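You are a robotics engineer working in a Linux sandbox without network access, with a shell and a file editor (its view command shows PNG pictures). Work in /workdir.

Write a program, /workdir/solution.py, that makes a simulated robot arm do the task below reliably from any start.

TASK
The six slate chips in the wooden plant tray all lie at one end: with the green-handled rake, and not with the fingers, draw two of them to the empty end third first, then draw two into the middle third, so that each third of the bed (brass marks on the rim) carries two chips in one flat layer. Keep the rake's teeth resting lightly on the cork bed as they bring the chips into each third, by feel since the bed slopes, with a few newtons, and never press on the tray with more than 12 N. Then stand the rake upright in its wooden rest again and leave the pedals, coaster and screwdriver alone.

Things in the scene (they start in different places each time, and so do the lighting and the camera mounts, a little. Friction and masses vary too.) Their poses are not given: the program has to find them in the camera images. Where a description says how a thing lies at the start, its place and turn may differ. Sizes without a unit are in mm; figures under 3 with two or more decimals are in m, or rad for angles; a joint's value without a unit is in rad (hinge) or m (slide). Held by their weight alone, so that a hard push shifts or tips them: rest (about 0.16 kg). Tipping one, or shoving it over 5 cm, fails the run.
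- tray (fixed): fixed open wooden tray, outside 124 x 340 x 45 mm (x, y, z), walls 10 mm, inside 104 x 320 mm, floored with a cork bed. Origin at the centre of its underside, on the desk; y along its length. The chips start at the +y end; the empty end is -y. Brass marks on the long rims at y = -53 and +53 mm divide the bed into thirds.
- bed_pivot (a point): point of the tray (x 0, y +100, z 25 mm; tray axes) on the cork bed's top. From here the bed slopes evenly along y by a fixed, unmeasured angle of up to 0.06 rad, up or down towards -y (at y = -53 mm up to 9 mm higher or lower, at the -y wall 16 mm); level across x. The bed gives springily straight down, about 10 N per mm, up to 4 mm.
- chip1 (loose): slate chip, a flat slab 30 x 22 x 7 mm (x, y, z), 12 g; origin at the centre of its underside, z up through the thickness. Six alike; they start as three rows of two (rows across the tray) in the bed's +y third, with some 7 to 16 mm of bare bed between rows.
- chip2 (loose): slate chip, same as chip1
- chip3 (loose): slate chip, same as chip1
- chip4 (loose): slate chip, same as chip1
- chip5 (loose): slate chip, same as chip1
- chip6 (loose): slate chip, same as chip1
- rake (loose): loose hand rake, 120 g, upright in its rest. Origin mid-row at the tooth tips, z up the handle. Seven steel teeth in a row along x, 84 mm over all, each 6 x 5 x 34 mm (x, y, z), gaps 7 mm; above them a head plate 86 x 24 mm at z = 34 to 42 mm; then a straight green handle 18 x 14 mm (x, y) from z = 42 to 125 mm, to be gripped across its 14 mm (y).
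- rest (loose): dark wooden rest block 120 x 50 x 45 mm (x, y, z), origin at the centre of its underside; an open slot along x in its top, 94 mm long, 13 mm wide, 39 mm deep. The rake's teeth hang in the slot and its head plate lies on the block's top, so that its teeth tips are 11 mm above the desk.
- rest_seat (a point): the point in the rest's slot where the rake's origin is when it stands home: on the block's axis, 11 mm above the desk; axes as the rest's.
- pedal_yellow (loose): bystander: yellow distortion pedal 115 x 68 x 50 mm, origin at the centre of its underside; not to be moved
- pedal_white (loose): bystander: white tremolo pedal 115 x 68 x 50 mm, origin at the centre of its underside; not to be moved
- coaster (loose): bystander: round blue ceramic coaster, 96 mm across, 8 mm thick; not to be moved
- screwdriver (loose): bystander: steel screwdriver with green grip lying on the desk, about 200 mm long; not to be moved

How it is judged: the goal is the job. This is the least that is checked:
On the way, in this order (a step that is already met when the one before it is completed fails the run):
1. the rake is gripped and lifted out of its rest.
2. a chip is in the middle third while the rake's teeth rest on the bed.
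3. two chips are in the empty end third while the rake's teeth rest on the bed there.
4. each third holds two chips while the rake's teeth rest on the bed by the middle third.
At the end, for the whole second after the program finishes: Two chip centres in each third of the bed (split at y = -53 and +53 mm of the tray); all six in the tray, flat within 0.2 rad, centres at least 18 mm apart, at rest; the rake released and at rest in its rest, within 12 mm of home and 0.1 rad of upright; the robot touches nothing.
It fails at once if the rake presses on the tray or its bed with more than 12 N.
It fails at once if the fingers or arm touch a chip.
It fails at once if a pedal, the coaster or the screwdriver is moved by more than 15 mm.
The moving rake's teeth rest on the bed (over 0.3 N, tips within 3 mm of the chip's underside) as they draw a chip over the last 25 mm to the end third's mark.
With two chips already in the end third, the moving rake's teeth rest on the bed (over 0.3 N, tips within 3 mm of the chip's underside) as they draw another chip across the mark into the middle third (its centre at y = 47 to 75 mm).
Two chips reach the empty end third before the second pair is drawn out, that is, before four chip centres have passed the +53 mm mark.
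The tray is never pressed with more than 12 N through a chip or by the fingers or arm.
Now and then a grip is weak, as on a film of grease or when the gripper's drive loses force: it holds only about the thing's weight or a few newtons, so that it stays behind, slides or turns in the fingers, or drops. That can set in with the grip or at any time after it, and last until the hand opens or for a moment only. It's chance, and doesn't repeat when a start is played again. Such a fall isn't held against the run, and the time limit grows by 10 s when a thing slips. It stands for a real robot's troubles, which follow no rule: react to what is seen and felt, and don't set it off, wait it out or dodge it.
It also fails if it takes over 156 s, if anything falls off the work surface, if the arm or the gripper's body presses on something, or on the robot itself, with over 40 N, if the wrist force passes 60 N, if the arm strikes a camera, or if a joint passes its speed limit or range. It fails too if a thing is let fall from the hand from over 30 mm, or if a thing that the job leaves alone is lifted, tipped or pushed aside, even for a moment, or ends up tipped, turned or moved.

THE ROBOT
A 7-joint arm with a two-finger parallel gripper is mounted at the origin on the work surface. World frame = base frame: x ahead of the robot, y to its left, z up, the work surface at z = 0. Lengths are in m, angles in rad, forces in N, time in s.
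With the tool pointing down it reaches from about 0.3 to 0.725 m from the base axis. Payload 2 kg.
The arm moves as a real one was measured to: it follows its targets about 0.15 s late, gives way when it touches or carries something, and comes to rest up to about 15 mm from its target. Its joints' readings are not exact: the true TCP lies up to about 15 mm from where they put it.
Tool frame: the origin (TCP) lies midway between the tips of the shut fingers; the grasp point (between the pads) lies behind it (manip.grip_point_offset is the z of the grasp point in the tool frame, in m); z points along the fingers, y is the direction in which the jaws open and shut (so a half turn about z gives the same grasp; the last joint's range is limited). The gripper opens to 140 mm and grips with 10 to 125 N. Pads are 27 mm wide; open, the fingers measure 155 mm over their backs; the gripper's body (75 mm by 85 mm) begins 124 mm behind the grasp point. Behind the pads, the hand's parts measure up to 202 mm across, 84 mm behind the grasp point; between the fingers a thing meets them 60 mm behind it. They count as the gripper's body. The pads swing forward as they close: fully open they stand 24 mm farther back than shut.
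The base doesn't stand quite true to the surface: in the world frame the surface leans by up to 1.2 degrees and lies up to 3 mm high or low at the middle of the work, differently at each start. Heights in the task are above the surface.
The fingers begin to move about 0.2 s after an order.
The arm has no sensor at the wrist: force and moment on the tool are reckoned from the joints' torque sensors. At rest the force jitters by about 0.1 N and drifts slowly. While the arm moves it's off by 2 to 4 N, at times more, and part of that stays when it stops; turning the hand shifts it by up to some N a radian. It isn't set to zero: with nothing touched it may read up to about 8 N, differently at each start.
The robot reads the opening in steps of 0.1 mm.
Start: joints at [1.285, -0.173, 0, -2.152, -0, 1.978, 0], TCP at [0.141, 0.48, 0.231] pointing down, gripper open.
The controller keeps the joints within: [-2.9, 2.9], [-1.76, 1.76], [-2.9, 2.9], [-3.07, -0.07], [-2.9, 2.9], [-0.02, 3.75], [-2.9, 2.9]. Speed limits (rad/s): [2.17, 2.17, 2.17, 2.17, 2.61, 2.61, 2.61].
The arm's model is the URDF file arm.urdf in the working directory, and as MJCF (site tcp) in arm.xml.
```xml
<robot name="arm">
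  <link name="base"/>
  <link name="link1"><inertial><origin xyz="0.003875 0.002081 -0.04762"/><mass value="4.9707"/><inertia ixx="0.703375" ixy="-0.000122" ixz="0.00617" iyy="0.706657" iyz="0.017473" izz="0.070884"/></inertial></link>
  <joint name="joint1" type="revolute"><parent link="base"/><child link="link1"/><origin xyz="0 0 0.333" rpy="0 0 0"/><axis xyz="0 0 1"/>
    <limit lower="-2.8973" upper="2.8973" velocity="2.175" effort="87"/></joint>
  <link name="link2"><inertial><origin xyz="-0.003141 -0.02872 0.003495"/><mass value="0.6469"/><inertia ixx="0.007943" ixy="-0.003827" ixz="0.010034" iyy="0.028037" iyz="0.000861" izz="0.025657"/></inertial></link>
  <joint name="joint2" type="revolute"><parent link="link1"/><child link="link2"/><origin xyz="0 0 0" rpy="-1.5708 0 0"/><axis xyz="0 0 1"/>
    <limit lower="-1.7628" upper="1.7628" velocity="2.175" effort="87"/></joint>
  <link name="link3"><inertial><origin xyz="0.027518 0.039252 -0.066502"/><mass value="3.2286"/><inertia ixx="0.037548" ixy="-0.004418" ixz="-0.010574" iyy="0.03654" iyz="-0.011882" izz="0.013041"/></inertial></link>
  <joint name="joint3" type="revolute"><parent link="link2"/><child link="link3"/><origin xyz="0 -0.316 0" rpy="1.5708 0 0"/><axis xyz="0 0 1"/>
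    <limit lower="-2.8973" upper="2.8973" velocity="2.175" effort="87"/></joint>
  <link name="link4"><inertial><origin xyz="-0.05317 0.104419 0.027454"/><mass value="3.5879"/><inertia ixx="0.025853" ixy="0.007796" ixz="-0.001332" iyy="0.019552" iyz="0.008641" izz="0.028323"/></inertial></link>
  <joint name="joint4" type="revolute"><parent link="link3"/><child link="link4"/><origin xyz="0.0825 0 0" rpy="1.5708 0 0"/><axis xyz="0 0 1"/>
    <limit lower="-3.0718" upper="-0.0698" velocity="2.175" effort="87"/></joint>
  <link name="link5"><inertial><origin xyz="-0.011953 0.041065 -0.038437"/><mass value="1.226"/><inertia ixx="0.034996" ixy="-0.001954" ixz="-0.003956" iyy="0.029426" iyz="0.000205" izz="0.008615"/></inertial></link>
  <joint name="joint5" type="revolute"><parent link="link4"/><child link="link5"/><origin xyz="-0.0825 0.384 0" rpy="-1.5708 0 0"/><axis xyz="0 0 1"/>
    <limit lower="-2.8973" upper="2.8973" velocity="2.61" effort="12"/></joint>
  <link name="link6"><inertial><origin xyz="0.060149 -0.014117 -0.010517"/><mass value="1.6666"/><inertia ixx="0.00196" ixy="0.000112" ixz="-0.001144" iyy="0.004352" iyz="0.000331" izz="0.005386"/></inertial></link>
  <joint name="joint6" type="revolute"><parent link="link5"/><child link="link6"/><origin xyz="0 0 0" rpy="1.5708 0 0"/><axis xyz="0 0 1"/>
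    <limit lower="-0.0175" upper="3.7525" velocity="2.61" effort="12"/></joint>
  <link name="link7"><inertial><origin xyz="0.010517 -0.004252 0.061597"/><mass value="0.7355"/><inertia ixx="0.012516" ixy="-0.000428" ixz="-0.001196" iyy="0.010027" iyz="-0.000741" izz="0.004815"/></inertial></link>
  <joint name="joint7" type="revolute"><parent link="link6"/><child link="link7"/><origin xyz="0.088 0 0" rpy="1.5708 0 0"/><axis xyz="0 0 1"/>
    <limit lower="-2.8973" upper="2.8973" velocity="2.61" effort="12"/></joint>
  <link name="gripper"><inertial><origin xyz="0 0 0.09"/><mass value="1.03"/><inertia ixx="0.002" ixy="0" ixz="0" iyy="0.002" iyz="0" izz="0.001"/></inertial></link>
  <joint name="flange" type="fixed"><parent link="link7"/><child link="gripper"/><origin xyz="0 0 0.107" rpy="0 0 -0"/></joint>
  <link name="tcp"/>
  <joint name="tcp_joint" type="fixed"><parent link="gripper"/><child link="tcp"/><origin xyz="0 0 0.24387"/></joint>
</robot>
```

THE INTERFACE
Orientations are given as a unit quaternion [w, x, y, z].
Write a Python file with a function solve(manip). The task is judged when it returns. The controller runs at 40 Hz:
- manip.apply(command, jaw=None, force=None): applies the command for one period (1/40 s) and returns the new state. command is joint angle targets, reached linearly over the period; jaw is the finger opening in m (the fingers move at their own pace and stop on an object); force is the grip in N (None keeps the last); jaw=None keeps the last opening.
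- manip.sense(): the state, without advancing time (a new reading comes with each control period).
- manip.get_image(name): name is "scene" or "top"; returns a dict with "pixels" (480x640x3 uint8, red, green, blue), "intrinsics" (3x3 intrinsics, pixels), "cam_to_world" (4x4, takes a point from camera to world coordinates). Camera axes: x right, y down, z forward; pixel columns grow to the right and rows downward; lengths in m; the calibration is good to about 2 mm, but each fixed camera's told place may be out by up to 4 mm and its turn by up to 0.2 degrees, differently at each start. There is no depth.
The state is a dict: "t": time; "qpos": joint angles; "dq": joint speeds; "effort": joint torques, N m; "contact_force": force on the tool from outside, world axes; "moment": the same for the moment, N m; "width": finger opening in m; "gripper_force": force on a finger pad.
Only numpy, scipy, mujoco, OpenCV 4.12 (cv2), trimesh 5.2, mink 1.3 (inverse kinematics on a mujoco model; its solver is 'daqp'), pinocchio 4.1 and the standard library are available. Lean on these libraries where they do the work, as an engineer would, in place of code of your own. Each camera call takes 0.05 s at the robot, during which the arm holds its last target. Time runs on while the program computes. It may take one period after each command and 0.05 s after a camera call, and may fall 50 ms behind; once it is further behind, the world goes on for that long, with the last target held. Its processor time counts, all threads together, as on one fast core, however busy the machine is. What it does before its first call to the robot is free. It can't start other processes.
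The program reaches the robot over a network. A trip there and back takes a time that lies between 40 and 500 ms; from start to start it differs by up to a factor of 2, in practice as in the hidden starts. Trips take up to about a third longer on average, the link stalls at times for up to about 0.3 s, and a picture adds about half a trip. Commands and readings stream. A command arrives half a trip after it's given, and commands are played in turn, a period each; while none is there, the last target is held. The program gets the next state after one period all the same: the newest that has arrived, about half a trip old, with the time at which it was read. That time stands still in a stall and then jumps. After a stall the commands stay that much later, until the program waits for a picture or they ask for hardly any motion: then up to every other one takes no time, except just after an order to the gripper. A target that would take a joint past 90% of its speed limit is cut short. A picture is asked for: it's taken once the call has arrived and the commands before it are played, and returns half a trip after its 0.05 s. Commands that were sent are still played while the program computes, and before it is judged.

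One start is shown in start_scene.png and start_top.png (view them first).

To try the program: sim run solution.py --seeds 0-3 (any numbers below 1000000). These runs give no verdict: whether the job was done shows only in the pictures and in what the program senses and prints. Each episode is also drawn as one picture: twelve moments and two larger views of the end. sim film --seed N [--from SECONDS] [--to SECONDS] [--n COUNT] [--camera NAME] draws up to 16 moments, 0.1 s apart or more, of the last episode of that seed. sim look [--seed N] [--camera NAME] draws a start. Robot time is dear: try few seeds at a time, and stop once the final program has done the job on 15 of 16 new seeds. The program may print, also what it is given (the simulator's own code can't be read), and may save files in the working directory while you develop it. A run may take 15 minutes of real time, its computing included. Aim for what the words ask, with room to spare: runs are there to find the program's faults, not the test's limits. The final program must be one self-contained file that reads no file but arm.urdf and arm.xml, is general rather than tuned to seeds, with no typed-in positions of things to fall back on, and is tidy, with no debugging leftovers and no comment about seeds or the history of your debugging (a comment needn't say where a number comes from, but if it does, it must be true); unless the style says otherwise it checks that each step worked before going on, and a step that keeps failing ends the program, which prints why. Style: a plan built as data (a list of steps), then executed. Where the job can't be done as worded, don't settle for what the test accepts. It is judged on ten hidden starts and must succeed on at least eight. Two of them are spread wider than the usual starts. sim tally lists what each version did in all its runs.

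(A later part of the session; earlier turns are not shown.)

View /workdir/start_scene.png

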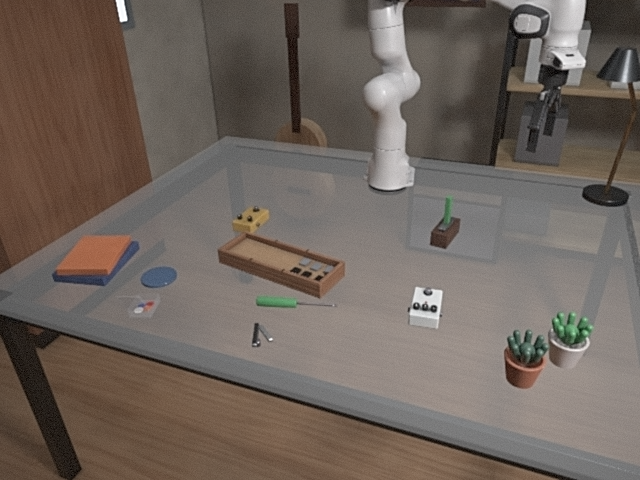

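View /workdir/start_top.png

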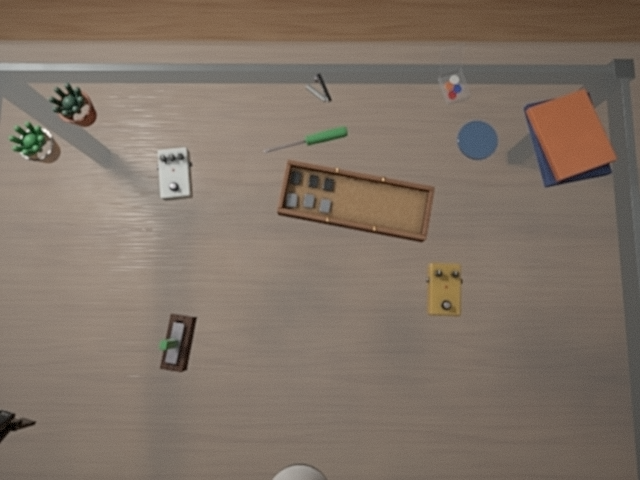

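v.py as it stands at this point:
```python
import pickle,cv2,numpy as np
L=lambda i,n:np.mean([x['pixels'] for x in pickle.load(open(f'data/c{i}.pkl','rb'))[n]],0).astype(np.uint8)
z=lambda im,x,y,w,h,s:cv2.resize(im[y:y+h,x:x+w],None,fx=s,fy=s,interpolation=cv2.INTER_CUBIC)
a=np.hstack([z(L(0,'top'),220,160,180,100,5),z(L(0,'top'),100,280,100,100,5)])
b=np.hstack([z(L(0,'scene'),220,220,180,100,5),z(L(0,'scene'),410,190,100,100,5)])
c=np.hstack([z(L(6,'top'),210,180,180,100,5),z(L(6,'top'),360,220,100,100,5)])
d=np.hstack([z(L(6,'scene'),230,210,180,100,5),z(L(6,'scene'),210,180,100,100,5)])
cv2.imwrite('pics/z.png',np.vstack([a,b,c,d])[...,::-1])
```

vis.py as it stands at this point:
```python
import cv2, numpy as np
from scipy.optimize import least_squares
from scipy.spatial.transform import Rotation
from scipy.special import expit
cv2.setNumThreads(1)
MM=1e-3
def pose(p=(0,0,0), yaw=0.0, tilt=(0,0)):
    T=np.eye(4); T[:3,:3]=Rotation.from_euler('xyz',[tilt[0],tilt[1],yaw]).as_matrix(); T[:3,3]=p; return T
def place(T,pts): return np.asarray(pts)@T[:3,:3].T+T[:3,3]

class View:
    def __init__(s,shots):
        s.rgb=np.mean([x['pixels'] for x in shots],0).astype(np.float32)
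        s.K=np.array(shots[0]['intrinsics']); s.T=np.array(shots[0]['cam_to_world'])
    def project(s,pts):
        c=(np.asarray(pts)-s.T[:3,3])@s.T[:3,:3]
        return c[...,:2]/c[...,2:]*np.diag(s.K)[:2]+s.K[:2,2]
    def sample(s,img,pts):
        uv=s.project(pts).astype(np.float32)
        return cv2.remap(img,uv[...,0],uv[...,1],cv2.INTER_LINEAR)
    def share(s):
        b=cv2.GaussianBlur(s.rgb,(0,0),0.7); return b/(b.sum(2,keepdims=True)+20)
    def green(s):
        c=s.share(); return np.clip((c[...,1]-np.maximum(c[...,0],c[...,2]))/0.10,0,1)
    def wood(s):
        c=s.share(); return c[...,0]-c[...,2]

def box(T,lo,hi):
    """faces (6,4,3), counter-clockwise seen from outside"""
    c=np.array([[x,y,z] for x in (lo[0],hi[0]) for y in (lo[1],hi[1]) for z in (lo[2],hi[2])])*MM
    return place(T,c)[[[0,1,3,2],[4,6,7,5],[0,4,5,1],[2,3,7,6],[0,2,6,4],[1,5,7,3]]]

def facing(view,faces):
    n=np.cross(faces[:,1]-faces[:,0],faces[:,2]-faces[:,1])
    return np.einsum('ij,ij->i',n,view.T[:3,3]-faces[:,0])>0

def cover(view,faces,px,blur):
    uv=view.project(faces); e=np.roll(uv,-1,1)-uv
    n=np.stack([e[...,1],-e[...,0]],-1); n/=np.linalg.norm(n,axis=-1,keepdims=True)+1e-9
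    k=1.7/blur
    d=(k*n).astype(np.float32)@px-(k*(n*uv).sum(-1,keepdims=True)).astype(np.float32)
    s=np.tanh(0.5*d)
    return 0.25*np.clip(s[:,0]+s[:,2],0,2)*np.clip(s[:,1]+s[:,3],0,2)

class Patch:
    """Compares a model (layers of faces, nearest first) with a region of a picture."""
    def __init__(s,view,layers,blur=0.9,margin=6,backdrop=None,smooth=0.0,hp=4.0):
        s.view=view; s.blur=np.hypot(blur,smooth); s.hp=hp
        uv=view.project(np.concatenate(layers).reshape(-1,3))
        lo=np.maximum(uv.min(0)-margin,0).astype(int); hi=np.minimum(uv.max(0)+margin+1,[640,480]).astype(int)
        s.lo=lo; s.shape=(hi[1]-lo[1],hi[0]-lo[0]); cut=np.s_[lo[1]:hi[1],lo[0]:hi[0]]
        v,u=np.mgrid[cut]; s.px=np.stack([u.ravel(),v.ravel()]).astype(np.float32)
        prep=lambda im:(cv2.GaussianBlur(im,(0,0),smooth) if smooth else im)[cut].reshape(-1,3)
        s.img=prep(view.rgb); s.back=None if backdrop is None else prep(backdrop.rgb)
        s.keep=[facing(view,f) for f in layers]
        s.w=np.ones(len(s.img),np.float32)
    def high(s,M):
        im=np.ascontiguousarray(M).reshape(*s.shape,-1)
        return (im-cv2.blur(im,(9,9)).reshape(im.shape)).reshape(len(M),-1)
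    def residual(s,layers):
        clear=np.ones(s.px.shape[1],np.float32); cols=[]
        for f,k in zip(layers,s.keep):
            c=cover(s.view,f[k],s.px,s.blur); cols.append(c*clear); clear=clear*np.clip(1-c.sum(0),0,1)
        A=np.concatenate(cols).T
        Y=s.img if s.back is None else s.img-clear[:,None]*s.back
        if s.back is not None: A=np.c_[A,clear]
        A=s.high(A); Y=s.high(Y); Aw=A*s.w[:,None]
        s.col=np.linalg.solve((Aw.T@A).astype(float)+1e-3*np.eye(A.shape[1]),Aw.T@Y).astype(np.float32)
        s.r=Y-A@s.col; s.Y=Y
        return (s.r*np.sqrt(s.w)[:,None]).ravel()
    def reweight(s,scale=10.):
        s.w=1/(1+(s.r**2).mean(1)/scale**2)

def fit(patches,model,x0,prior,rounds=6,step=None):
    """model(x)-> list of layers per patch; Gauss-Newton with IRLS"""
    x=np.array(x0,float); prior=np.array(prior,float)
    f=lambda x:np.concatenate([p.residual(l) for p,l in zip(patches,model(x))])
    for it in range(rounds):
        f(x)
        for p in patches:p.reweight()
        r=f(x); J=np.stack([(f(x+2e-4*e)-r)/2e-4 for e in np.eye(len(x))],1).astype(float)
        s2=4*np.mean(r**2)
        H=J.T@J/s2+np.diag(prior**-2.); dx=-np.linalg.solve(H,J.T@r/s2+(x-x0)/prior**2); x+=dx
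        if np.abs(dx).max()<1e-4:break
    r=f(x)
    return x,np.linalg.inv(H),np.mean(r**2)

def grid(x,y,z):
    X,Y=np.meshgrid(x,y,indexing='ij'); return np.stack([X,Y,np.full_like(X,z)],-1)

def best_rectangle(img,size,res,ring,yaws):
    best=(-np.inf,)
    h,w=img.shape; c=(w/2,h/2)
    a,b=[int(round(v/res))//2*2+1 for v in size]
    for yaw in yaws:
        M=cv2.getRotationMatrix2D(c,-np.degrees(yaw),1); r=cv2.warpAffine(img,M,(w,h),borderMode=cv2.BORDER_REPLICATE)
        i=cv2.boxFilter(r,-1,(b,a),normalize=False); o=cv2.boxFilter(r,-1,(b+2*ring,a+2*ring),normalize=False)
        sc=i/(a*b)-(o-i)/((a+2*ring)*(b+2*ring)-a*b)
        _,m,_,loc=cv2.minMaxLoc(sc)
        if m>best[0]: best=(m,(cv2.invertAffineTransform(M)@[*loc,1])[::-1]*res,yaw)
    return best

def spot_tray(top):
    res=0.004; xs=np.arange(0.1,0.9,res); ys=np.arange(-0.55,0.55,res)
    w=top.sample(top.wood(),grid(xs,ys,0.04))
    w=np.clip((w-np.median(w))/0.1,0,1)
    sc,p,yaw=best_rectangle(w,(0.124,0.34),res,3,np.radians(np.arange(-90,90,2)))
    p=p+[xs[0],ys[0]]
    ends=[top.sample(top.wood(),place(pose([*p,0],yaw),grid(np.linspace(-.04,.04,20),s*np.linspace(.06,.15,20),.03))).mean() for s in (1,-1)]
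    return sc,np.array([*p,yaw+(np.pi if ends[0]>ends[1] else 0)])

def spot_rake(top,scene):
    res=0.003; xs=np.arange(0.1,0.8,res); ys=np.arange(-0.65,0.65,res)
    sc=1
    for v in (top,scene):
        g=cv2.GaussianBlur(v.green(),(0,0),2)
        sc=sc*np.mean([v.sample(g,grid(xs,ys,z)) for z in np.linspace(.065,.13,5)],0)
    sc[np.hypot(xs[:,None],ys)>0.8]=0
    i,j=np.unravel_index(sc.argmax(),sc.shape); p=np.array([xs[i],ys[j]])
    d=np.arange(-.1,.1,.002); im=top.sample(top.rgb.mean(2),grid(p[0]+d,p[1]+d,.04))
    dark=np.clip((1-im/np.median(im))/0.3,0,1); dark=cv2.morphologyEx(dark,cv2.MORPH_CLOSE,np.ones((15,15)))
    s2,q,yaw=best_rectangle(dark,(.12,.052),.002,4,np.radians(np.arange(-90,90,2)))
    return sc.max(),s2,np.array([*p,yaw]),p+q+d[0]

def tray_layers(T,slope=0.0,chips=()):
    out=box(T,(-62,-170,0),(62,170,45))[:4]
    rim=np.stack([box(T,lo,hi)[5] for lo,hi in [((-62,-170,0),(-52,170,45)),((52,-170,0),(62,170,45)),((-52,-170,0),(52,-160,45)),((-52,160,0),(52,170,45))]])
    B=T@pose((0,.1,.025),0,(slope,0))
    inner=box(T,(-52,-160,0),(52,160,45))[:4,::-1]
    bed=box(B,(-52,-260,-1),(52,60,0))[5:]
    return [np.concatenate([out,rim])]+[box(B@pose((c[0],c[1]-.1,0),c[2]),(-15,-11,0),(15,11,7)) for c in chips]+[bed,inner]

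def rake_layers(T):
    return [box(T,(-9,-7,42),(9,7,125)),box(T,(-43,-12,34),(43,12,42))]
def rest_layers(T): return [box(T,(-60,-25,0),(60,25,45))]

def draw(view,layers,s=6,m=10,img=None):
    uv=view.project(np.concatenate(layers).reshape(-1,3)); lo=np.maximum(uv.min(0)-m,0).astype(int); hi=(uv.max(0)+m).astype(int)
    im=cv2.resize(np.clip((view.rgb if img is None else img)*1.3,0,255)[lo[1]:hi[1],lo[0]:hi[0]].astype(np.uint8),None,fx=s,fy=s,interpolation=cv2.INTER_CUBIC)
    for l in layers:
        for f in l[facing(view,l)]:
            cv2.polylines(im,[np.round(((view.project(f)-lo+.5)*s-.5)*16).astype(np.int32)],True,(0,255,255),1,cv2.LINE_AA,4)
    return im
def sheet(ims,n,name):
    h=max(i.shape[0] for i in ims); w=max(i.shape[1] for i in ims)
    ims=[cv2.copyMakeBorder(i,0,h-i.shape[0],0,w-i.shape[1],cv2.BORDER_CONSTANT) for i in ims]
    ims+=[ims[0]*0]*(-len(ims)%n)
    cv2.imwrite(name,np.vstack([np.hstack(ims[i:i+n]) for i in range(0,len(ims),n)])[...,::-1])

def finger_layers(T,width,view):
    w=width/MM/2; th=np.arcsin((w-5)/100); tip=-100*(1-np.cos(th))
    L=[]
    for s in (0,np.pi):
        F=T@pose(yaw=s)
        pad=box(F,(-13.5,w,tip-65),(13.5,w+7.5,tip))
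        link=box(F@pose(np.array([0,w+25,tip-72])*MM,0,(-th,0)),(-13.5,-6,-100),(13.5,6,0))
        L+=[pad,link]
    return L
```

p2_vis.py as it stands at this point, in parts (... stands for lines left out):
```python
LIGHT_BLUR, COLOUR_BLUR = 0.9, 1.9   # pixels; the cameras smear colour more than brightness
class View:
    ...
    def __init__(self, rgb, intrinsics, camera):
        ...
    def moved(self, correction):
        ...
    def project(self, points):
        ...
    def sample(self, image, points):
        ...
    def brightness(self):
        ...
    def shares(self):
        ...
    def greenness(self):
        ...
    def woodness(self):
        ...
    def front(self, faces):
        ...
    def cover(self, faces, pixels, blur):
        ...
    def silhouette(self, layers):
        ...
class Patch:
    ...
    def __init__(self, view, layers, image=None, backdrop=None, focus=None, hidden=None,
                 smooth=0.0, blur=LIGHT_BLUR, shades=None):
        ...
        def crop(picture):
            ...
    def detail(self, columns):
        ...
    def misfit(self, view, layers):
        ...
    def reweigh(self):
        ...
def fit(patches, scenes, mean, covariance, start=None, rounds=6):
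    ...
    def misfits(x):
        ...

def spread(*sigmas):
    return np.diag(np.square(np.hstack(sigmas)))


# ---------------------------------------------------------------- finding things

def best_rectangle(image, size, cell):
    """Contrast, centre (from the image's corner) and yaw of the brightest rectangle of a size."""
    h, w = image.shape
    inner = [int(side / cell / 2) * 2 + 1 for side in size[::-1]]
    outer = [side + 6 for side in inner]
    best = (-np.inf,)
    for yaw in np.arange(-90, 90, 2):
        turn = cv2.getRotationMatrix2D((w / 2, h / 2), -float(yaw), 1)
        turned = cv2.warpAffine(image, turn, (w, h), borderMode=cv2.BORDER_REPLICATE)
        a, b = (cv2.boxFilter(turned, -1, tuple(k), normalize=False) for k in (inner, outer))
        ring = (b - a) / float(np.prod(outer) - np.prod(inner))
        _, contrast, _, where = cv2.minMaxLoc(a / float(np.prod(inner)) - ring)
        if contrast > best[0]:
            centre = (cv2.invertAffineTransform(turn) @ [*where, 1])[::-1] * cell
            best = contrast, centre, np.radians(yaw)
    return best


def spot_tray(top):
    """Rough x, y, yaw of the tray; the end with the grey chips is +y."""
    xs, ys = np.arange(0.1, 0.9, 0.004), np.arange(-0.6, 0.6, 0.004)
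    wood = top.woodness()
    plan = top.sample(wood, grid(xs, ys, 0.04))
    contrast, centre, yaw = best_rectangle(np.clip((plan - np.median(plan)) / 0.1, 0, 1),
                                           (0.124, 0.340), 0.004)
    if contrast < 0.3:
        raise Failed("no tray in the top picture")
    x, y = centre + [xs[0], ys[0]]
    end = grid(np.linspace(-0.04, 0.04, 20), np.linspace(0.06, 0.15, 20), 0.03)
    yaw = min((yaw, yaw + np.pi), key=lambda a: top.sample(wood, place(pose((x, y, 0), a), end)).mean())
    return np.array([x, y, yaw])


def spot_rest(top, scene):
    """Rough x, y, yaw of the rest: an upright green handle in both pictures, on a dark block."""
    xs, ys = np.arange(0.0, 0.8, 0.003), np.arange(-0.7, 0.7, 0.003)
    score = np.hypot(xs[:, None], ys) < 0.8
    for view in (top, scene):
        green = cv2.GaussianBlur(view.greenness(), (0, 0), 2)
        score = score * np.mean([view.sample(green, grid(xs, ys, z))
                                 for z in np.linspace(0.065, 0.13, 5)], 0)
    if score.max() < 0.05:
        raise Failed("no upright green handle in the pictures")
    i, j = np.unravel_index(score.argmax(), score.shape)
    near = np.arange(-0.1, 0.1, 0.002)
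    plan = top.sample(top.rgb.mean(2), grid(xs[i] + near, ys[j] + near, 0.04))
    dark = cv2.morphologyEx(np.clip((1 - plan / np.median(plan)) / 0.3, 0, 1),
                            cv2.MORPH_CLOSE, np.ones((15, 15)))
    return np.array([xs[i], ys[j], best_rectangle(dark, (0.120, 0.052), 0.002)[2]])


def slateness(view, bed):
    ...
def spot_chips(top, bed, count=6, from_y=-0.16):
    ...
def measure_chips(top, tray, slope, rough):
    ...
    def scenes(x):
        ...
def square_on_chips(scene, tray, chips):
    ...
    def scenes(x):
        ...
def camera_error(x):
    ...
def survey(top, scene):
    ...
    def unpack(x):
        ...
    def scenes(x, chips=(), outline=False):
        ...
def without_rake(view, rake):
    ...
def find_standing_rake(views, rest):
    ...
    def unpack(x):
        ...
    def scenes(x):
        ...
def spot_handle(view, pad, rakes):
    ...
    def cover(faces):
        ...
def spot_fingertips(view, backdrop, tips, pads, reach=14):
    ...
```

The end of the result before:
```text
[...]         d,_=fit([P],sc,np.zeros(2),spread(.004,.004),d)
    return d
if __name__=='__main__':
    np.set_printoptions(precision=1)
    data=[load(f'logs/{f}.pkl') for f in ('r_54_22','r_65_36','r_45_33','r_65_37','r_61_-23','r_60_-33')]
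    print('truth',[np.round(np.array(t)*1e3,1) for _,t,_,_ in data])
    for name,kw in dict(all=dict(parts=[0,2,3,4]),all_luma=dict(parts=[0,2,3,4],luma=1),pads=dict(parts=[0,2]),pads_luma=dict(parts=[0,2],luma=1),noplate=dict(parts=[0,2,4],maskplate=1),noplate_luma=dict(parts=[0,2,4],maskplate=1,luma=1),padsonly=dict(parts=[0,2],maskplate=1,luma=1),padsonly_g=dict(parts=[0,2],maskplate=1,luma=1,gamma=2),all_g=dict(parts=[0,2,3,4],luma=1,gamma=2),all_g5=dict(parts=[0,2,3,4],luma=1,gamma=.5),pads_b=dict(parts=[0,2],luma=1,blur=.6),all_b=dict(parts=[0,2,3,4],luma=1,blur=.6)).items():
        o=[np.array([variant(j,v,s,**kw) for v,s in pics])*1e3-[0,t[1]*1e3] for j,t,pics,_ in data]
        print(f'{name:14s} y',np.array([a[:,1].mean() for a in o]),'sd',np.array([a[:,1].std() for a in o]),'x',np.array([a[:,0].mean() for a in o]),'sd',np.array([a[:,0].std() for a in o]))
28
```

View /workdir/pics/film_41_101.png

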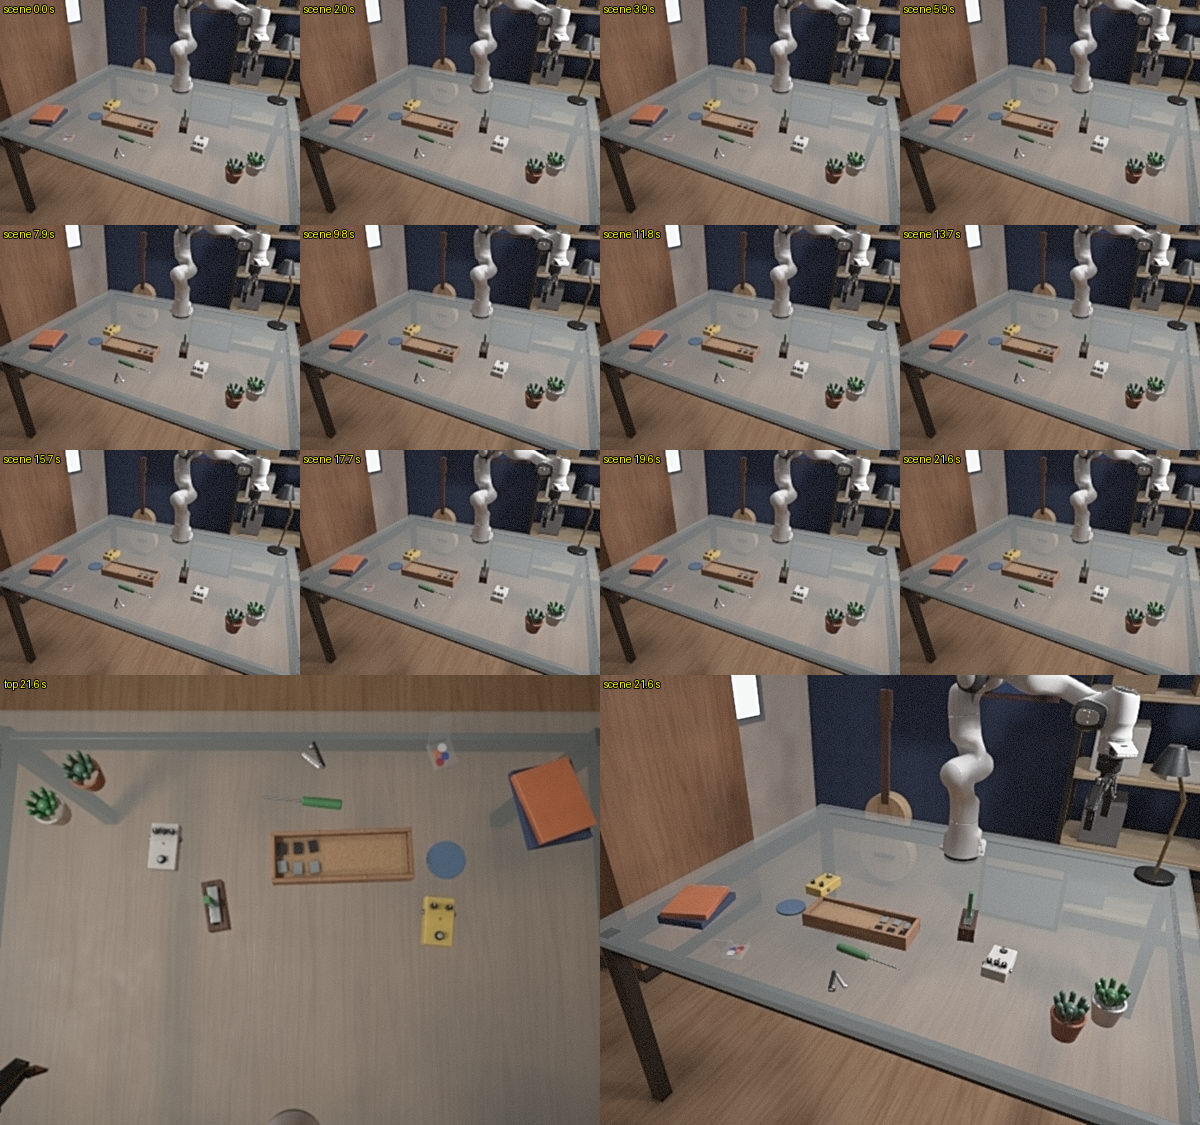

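```bash
cd /workdir && ls; ls starts 2>/dev/null | wc -l; cat > grab.py <<'E'
import pickle, numpy as np, os, hashlib
def solve(manip):
    s=[manip.get_image(n) for n in ('top','top','scene','scene')]
    os.makedirs('starts',exist_ok=True)
    f='starts/%s.pkl'%hashlib.md5(np.asarray(s[0]['cam_to_world']).tobytes()).hexdigest()[:6]
    pickle.dump(s,open(f,'wb')); print(f)
E
sim run grab.py --seeds 101 | grep -v peaks; sed -n 345,363p solution.py; cat dbg.py
```

```text
arm.urdf
arm.xml
b2.py
b3.py
bench.py
cap.py
data
dbg.py
dev.py
e1.py
e1_.py
e2.py
e2_.py
e3.py
f.sh
g1.py
i1.py
i2.py
i3.py
i4.py
idf.py
idf2.py
logs
mg.py
mk.sh
p1_head.py
p2_vis.py
p3_arm.py
p4_job.py
p9_rec.py
pics
pl.py
rob.py
rp.py
show.py
solution.py
start_scene.png
start_top.png
t1.py
t10.py
t2.py
t3.py
t4.py
t5.py
t6.py
t7.py
t8.py
t9.py
v.py
vis.py
0
seed 101: ran (4.82 s)
  printed:
    starts/4ccffa.pkl
1 run
    spots = place(bed, grid(np.linspace(-0.03, 0.03, 12), np.linspace(-0.15, 0.15, 60), 0))
    expected = light * float(np.median(view.sample(orange / (light + 1), spots)))
    return expected - orange, (expected - orange) / (expected + 5)


def spot_chips(top, bed, count=6, from_y=-0.16):
    """Rough x, y, yaw on the bed of the clearest chips beyond from_y, in order of y."""
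    xs, ys = np.arange(-0.052, 0.0521, MM), np.arange(from_y, 0.1601, MM)
    plan = top.sample(slateness(top, bed)[1], place(bed, grid(xs, ys, CHIP_HEIGHT)))
    score = cv2.blur(plan, (19, 25), borderType=cv2.BORDER_CONSTANT)
    chips = []
    for _ in range(count):
        i, j = np.unravel_index(score.argmax(), score.shape)
        if score[i, j] < 0.25:
            raise Failed(f"only {len(chips)} of {count} chips can be seen")
        chips.append([xs[i], ys[j], 0.0])
        score[max(i - 22, 0):i + 23, max(j - 19, 0):j + 20] = 0
    return np.array(sorted(chips, key=lambda chip: chip[1]))

import cv2,numpy as np
np.set_printoptions(precision=4,suppress=True,linewidth=170)
def draw(view,layers,s=6,m=10,img=None):
    uv=view.project(np.concatenate(layers).reshape(-1,3)); lo=np.maximum(uv.min(0)-m,0).astype(int); hi=(uv.max(0)+m).astype(int)
    im=cv2.resize(np.clip((view.rgb if img is None else img)*1.3,0,255)[lo[1]:hi[1],lo[0]:hi[0]].astype(np.uint8),None,fx=s,fy=s,interpolation=cv2.INTER_CUBIC)
    for l in layers:
        for f in l[view.front(l)]:
            cv2.polylines(im,[np.round(((view.project(f)-lo+.5)*s-.5)*16).astype(np.int32)],True,(0,255,255),1,cv2.LINE_AA,4)
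    return im
def sheet(ims,n,name):
    h=max(i.shape[0] for i in ims); w=max(i.shape[1] for i in ims)
    ims=[cv2.copyMakeBorder(i,0,h-i.shape[0],0,w-i.shape[1],cv2.BORDER_CONSTANT) for i in ims]
    ims+=[ims[0]*0]*(-len(ims)%n)
    cv2.imwrite(name,np.vstack([np.hstack(ims[i:i+n]) for i in range(0,len(ims),n)])[...,::-1])
```

```bash
cd /workdir && ls data | wc -l; ls data | head -5; cat cap.py; cat > s1.py <<'E'
import sys,pickle
from dbg import *
exec(''.join(open(f).read() for f in ('p1_head.py','p2_vis.py')))
s=pickle.load(open(sys.argv[1],'rb'))
mk=lambda a:View(np.mean([r['pixels'] for r in a],0,dtype='f'),a[0]['intrinsics'],a[0]['cam_to_world'])
top,scene=mk(s[:2]),mk(s[2:])
print(spot_tray(top),spot_rest(top,scene))
tray,rest,turn=survey(top,scene); print(tray[:3,3],angles(tray),rest[:3,3],angles(rest),angles(turn))
r=spot_chips(top,bed_frame(tray,0)); print(r); c=measure_chips(top,tray,0,r); print(c)
sl=slateness(top,bed_frame(tray,0))[1]
sheet([draw(top,tray_model(tray,0,c)),draw(top,tray_model(tray,0)[:1],img=np.dstack([sl*150+50]*3)),draw(scene.moved(turn),tray_model(tray,0,c))],1,'pics/z.png')
E
python s1.py starts/4ccffa.pkl
```

View /workdir/pics/z.png

```text
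12
c0.pkl
c1.pkl
c10.pkl
c11.pkl
c2.pkl
import numpy as np, pickle, time, os
def solve(manip):
    out={}
    for n in ['top','scene']:
        out[n]=[manip.get_image(n) for k in range(2)]
    print(manip.sense()['t'])
    i=len(os.listdir('data'))
    pickle.dump(out,open(f'data/c{i}.pkl','wb'))
[ 0.7391 -0.678   2.8972] [0.543  0.197  0.1745]
[ 0.7601 -0.6707  0.    ] [0.0071 0.0232 2.9581] [ 0.5416  0.1956 -0.0144] [-0.0148 -0.0192  0.1752] [-0.0062  0.0006  0.    ]
[[-0.006 -0.139  0.   ]
 [ 0.017 -0.126  0.   ]
 [ 0.04  -0.113  0.   ]
 [ 0.04   0.01   0.   ]
 [ 0.034  0.03   0.   ]
 [ 0.028  0.05   0.   ]]
[[-0.008  -0.1371  0.0503]
 [ 0.0165 -0.1243  0.1675]
 [ 0.0399 -0.1123  0.1349]
 [ 0.0441  0.0115 -0.0458]
 [ 0.0347  0.0298  0.0017]
 [ 0.0272  0.0494  0.0042]]
```

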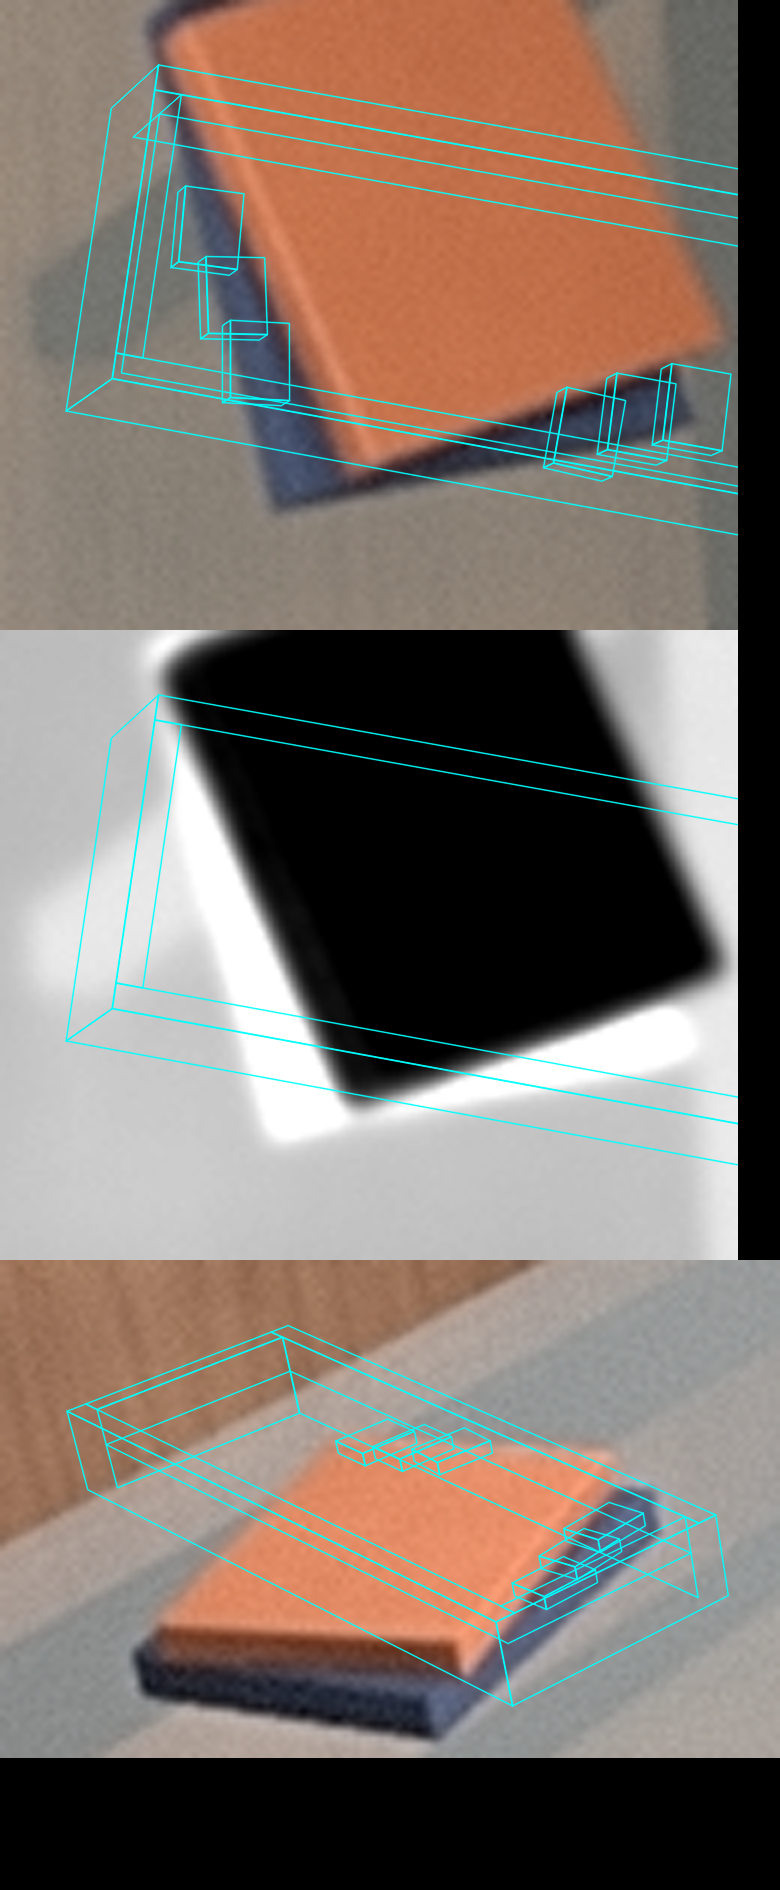

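```bash
cd /workdir && python - <<'E'
s=open('p2_vis.py').read()
a=s.index('def best_rectangle'); b=s.index('def spot_rest')
new='''def best_rectangle(image, size, cell):
    """Contrast, centre (from the image's corner) and yaw of the brightest rectangle of a size."""
    margin = int(np.hypot(*image.shape) - min(image.shape)) // 2
    image = np.pad(image, margin)
    h, w = image.shape
    inner = [int(side / cell / 2) * 2 + 1 for side in size[::-1]]
    outer = [side + 6 for side in inner]
    best = (-np.inf,)
    for yaw in np.arange(-90, 90, 2):
        turn = cv2.getRotationMatrix2D((w / 2, h / 2), -float(yaw), 1)
        turned = cv2.warpAffine(image, turn, (w, h))
        a, b = (cv2.boxFilter(turned, -1, tuple(k), normalize=False, borderType=cv2.BORDER_CONSTANT)
                for k in (inner, outer))
        ring = (b - a) / float(np.prod(outer) - np.prod(inner))
        _, contrast, _, where = cv2.minMaxLoc(a / float(np.prod(inner)) - ring)
        if contrast > best[0]:
            centre = ((cv2.invertAffineTransform(turn) @ [*where, 1])[::-1] - margin) * cell
            best = contrast, centre, np.radians(yaw)
    return best


def spot_tray(top):
    """Rough x, y, yaw of the tray; the end with the grey chips is +y."""
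    xs, ys = np.arange(0.1, 0.85, 0.005), np.arange(-0.6, 0.6, 0.005)
    wood = top.woodness()
    plan = top.sample(wood, grid(xs, ys, 0.04))
    plan = np.clip((plan - np.median(plan)) / 0.1, 0, 1) * (np.hypot(xs[:, None], ys) < 0.85)
    contrast, centre, yaw = best_rectangle(plan, (0.124, 0.340), 0.005)
    if contrast < 0.3:
        raise Failed("no tray in the top picture")
    x, y = centre + [xs[0], ys[0]]
    end = grid(np.linspace(-0.04, 0.04, 20), np.linspace(0.06, 0.15, 20), 0.03)
    yaw = min((yaw, yaw + np.pi), key=lambda a: top.sample(wood, place(pose((x, y, 0), a), end)).mean())
    return np.array([x, y, yaw])


'''
open('p2_vis.py','w').write(s[:a]+new+s[b:])
E
sim run grab.py --seeds 200-223 | grep starts | tr -d '\n'
cat > s2.py <<'E'
import sys,pickle,glob,time
from dbg import *
from multiprocessing import Pool
exec(''.join(open(f).read() for f in ('p1_head.py','p2_vis.py','p3_arm.py','p4_job.py')))
mk=lambda a:View(np.mean([r['pixels'] for r in a],0,dtype='f'),a[0]['intrinsics'],a[0]['cam_to_world'])
_b=best_rectangle; C=[]
def best_rectangle(*a):
    r=_b(*a); C.append(r[0]); return r
def run(f):
    s=pickle.load(open(f,'rb')); C.clear()
    if isinstance(s,dict): s=s['top']+s['scene']
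    top,scene=mk(s[:2]),mk(s[2:]); t=time.process_time()
    try:
        tray,rest,turn=survey(top,scene); r=spot_chips(top,bed_frame(tray,0)); c=measure_chips(top,tray,0,r); t=time.process_time()-t
        g=[gap_between(c[k:k+2],c[k+2:])[2]*1e3 for k in (0,2)]
        rt,rr=spot_tray(top),spot_rest(top,scene)
        print(f[-10:-4],'con %.2f %.2f'%tuple(C[:2]),'tray %.2f %.2f %.2f'%(*tray[:2,3],angles(tray)[2]),'d %.0f'%(1e3*np.hypot(*(rt[:2]-tray[:2,3]))),'rest %.2f %.2f %.2f'%(*rest[:2,3],angles(rest)[2]),'d %.0f %.2f'%(1e3*np.hypot(*(rr[:2]-rest[:2,3])),rr[2]-angles(rest)[2]),thirds(c),'room %.1f %.1f'%tuple(g),'t %.1f'%t)
        m=rake_model(rest@pose(SEAT_Z*UP))[:2]+rest_model(rest)
        return [draw(top,[tray_shell(tray)]+[chip_box(bed_frame(tray,0),k) for k in c],s=2,m=4),draw(top,m,s=2,m=4),draw(scene.moved(turn),m,s=2,m=4)]
    except Failed as e: print(f,'FAIL',e)
with Pool(4) as p: R=p.map(run,sorted(glob.glob('starts/*'))+sorted(glob.glob('data/*')))
R=[r for r in R if r]
row=lambda r:np.hstack([cv2.copyMakeBorder(i[:190],0,190-i[:190].shape[0],0,0,0) for i in r])
sheet([row(r) for r in R[:25]],3,'pics/z.png')
E
python s2.py
```

View /workdir/pics/z.png

```text
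    starts/a864cc.pkl    starts/17ce7b.pkl    starts/bbaf14.pkl    starts/7b7a6f.pkl    starts/80d9ea.pkl    starts/6a911d.pkl    starts/d46423.pkl    starts/d83447.pkl    starts/870237.pkl    starts/24c910.pkl    starts/40260e.pkl    starts/f6d975.pkl    starts/37ffc1.pkl    starts/9cd8a8.pkl    starts/dabdfc.pkl    starts/d07dc2.pkl    starts/96ea07.pkl    starts/fb612b.pkl    starts/376bee.pkl    starts/d45259.pkl    starts/3ab710.pkl    starts/4169a2.pkl    starts/dbc2cc.pkl    starts/b6c5ab.pkl17ce7b con 0.71 0.57 tray 0.50 -0.03 0.04 d 2 rest 0.44 0.43 -0.10 d 0 -0.01 (0, 0, 6) room 2.4 3.0 t 1.7
24c910 con 0.69 0.60 tray 0.56 0.05 -0.22 d 1 rest 0.48 0.41 -0.01 d 3 0.01 (0, 0, 6) room 1.4 3.8 t 1.9
376bee con 0.71 0.58 tray 0.53 0.09 0.06 d 2 rest 0.40 -0.39 0.08 d 6 -0.01 (0, 0, 6) room 4.1 3.0 t 1.6
dabdfc con 0.61 0.58 tray 0.63 -0.10 0.18 d 5 rest 0.42 0.40 0.11 d 2 -0.01 (0, 0, 6) room 3.4 4.4 t 1.7
dbc2cc con 0.65 0.68 tray 0.65 0.02 0.16 d 2 rest 0.53 -0.27 0.01 d 3 -0.01 (0, 0, 6) room 3.4 5.0 t 1.5
f6d975 con 0.71 0.52 tray 0.57 0.04 0.06 d 4 rest 0.54 0.38 0.16 d 3 -0.02 (0, 0, 6) room 3.8 3.5 t 1.5
ata/c3 con 0.70 0.55 tray 0.65 -0.10 0.04 d 5 rest 0.55 0.37 0.06 d 2 0.01 (0, 0, 6) room 4.1 3.3 t 1.3
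ata/c4 con 0.71 0.50 tray 0.56 0.07 -0.19 d 1 rest 0.56 0.41 0.18 d 5 -0.00 (0, 0, 6) room 4.0 3.8 t 1.7
ata/c5 con 0.73 0.65 tray 0.57 0.10 -0.10 d 3 rest 0.42 0.26 0.01 d 2 -0.01 (0, 0, 6) room 4.3 3.5 t 1.6
7b7a6f con 0.74 0.67 tray 0.49 -0.02 -0.11 d 2 rest 0.55 0.23 -0.01 d 5 0.01 (0, 0, 6) room 3.5 3.9 t 1.5
80d9ea con 0.72 0.58 tray 0.47 -0.04 -0.12 d 2 rest 0.55 -0.42 0.01 d 3 -0.01 (0, 0, 6) room 3.8 4.1 t 1.9
870237 con 0.71 0.73 tray 0.56 -0.01 0.02 d 2 rest 0.36 0.23 0.14 d 2 0.00 (0, 0, 6) room 2.5 4.3 t 1.2
b6c5ab con 0.72 0.53 tray 0.55 0.02 -0.08 d 1 rest 0.61 -0.36 -0.13 d 2 -0.01 (0, 0, 6) room 4.3 3.5 t 1.7
bbaf14 con 0.66 0.63 tray 0.63 -0.03 0.08 d 4 rest 0.37 -0.30 -0.14 d 2 0.04 (0, 0, 6) room 3.5 3.2 t 1.5
d07dc2 con 0.66 0.56 tray 0.62 -0.00 0.15 d 1 rest 0.43 0.38 0.11 d 8 -0.01 (0, 0, 6) room 4.3 3.1 t 1.5
ta/c10 con 0.66 0.71 tray 0.53 -0.07 -0.16 d 2 rest 0.57 0.20 0.15 d 8 -0.01 (0, 0, 6) room 4.2 4.3 t 1.9
ta/c11 con 0.65 0.58 tray 0.60 -0.07 -0.21 d 4 rest 0.58 -0.33 -0.17 d 3 -0.00 (0, 0, 6) room 3.6 3.6 t 2.0
ata/c2 con 0.73 0.56 tray 0.45 0.06 -0.18 d 2 rest 0.37 0.33 0.07 d 3 -0.00 (0, 0, 6) room 2.7 3.6 t 1.8
4169a2 con 0.72 0.58 tray 0.58 0.06 0.07 d 3 rest 0.52 -0.43 0.11 d 8 -0.01 (0, 0, 6) room 3.1 3.6 t 1.6
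4ccffa con 0.62 0.80 tray 0.66 -0.11 0.04 d 6 rest 0.54 0.19 0.17 d 4 -0.00 (0, 0, 6) room 4.4 4.0 t 1.5
6a911d con 0.72 0.59 tray 0.53 0.07 -0.14 d 3 rest 0.46 -0.42 0.09 d 3 0.01 (0, 0, 6) room 4.5 3.6 t 1.9
d45259 con 0.65 0.59 tray 0.65 0.07 0.22 d 5 rest 0.37 0.32 0.17 d 2 0.01 (0, 0, 6) room 1.9 4.2 t 1.7
d46423 con 0.67 0.69 tray 0.58 -0.11 -0.08 d 1 rest 0.43 0.26 -0.06 d 4 -0.01 (0, 0, 6) room 3.4 4.3 t 1.4
d83447 con 0.69 0.61 tray 0.66 -0.07 0.03 d 1 rest 0.36 0.40 0.11 d 2 -0.01 (0, 0, 6) room 1.8 5.7 t 1.6
fb612b con 0.71 0.56 tray 0.52 0.14 0.07 d 3 rest 0.44 -0.40 0.21 d 1 -0.03 (0, 0, 6) room 2.3 5.4 t 1.7
ata/c0 con 0.69 0.56 tray 0.65 -0.00 0.20 d 6 rest 0.76 0.00 -1.42 d 5 -0.08 (0, 0, 6) room 2.7 5.5 t 1.7
ata/c1 con 0.70 0.35 tray 0.54 0.02 -0.21 d 2 rest 0.77 -0.07 1.41 d 6 -0.19 (0, 0, 6) room 2.4 4.7 t 1.7
ata/c9 con 0.70 0.61 tray 0.63 0.01 0.12 d 5 rest 0.51 0.32 -0.01 d 3 0.01 (0, 0, 6) room 2.7 4.5 t 1.7
37ffc1 con 0.68 0.73 tray 0.63 0.08 0.12 d 4 rest 0.37 -0.26 -0.01 d 5 0.01 (0, 0, 6) room 3.6 5.0 t 1.5
3ab710 con 0.56 0.63 tray 0.64 -0.04 0.18 d 6 rest 0.51 0.26 0.07 d 2 -0.00 (0, 0, 6) room 4.1 3.4 t 1.5
40260e con 0.68 0.55 tray 0.67 -0.04 0.05 d 3 rest 0.55 0.36 -0.11 d 8 0.00 (0, 0, 6) room 4.7 2.5 t 1.8
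96ea07 con 0.72 0.56 tray 0.58 -0.04 0.04 d 1 rest 0.50 -0.34 -0.16 d 4 -0.01 (0, 0, 6) room 4.6 3.6 t 1.6
9cd8a8 con 0.63 0.60 tray 0.67 -0.07 -0.04 d 4 rest 0.42 0.32 0.01 d 3 -0.01 (0, 0, 6) room 3.6 4.8 t 1.7
a864cc con 0.66 0.59 tray 0.67 -0.08 -0.14 d 5 rest 0.50 -0.31 0.15 d 3 -0.05 (0, 0, 6) room 2.8 3.6 t 1.8
ata/c6 con 0.67 0.79 tray 0.61 0.01 -0.05 d 3 rest 0.51 -0.23 -0.02 d 6 0.02 (0, 0, 6) room 5.0 3.4 t 1.3
ata/c7 con 0.71 0.59 tray 0.52 -0.07 -0.12 d 4 rest 0.51 0.23 -0.18 d 1 -0.03 (0, 0, 6) room 2.9 3.2 t 2.0
ata/c8 con 0.67 0.63 tray 0.56 -0.06 0.12 d 1 rest 0.36 0.29 -0.14 d 2 0.00 (0, 0, 6) room 4.1 3.4 t 1.9
```

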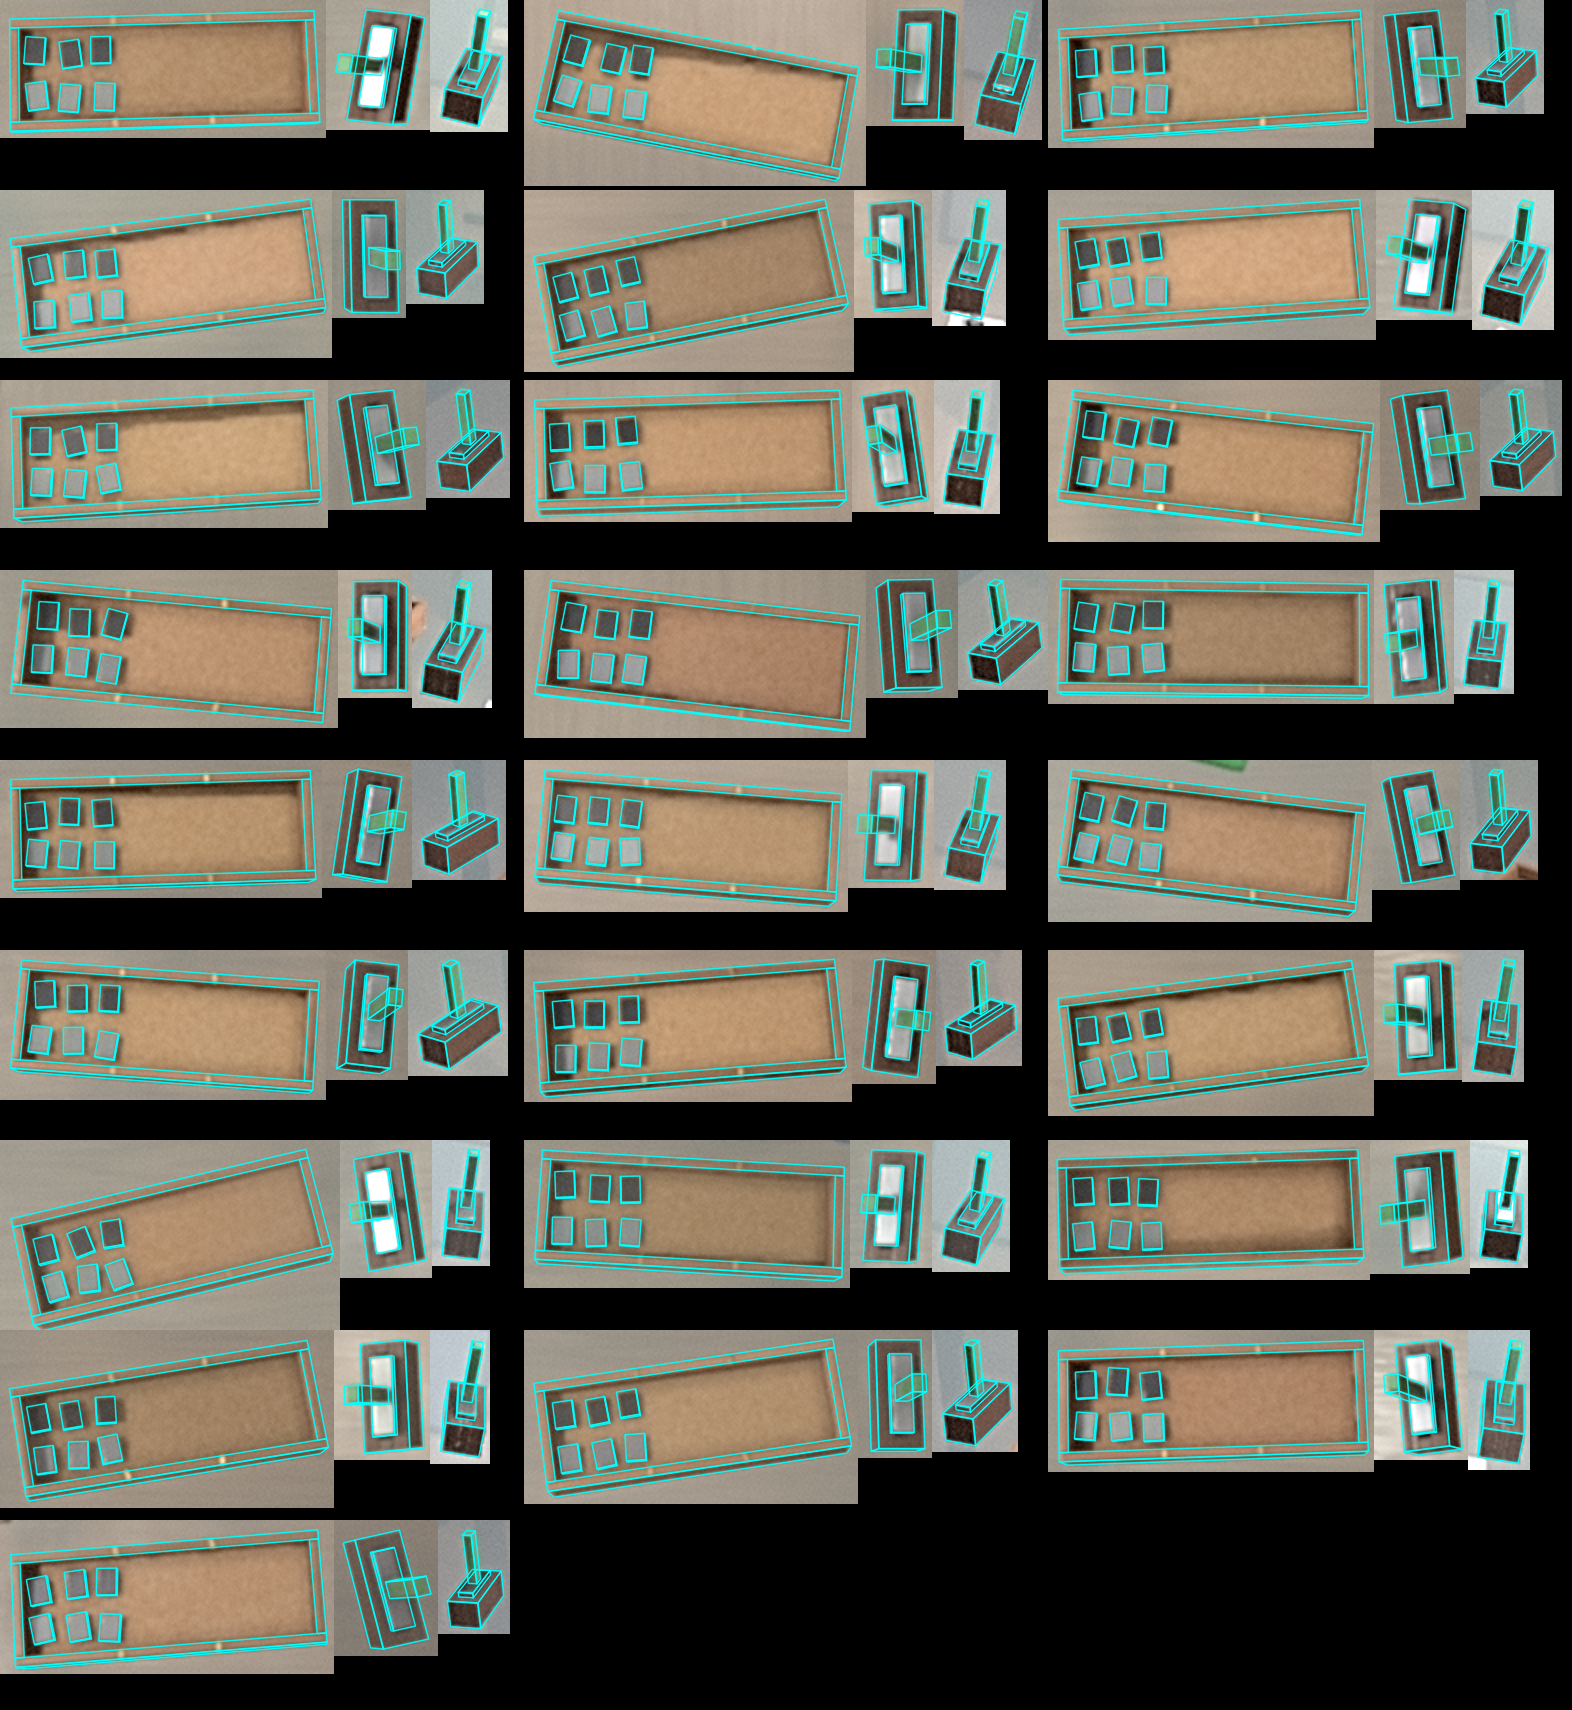

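```bash
cd /workdir && python -c "
import pickle
for k in (0,1,2): d=pickle.load(open(f'data/c{k}.pkl','rb')); print({n:len(v) for n,v in d.items()})
"; sed -i "s/s=s\['top'\]+s\['scene'\]/s=s['top'][:2]+s['scene'][:2]/" s2.py
python - <<'E'
s=open('/workdir/s2.py').read()
s=s.replace("        m=rake_model","""        xs, ys = np.arange(0.0, 0.8, 0.003), np.arange(-0.7, 0.7, 0.003); score = np.hypot(xs[:, None], ys) < 0.8
        for view in (top, scene):
            green = cv2.GaussianBlur(view.greenness(), (0, 0), 2)
            score = score * np.mean([view.sample(green, grid(xs, ys, z)) for z in np.linspace(0.065, 0.13, 5)], 0)
        far=np.hypot(xs[:,None]-rr[0],ys-rr[1])>.05; print(f[-10:-4],'GREEN %.2f second %.2f'%(score.max(),(score*far).max()))
        m=rake_model""")
open('/workdir/s2.py','w').write(s)
E
python s2.py > o.txt; grep -e 'a/c0' -e 'a/c1 ' o.txt; grep GREEN o.txt | awk '{printf "%s/%s ",$3,$5}'
```

```text
{'top': 3, 'scene': 3}
{'top': 3, 'scene': 3}
{'top': 2, 'scene': 2}
ata/c0 con 0.69 0.59 tray 0.65 -0.00 0.20 d 6 rest 0.39 0.36 0.05 d 8 -0.02 (0, 0, 6) room 2.5 5.5 t 1.9
ata/c0 GREEN 0.54 second 0.00
ata/c1 con 0.70 0.64 tray 0.54 0.02 -0.21 d 2 rest 0.42 0.23 -0.15 d 2 0.01 (0, 0, 6) room 2.4 4.7 t 2.0
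ata/c1 GREEN 0.43 second 0.00
0.40/0.00 0.75/0.00 0.31/0.00 0.19/0.00 0.29/0.00 0.38/0.01 0.58/0.00 0.64/0.02 0.45/0.00 0.67/0.02 0.41/0.00 0.47/0.00 0.81/0.00 0.70/0.00 0.50/0.00 0.54/0.00 0.41/0.02 0.58/0.00 0.73/0.00 0.41/0.00 0.78/0.00 0.80/0.00 0.27/0.00 0.80/0.00 0.57/0.00 0.54/0.00 0.43/0.00 0.61/0.00
```

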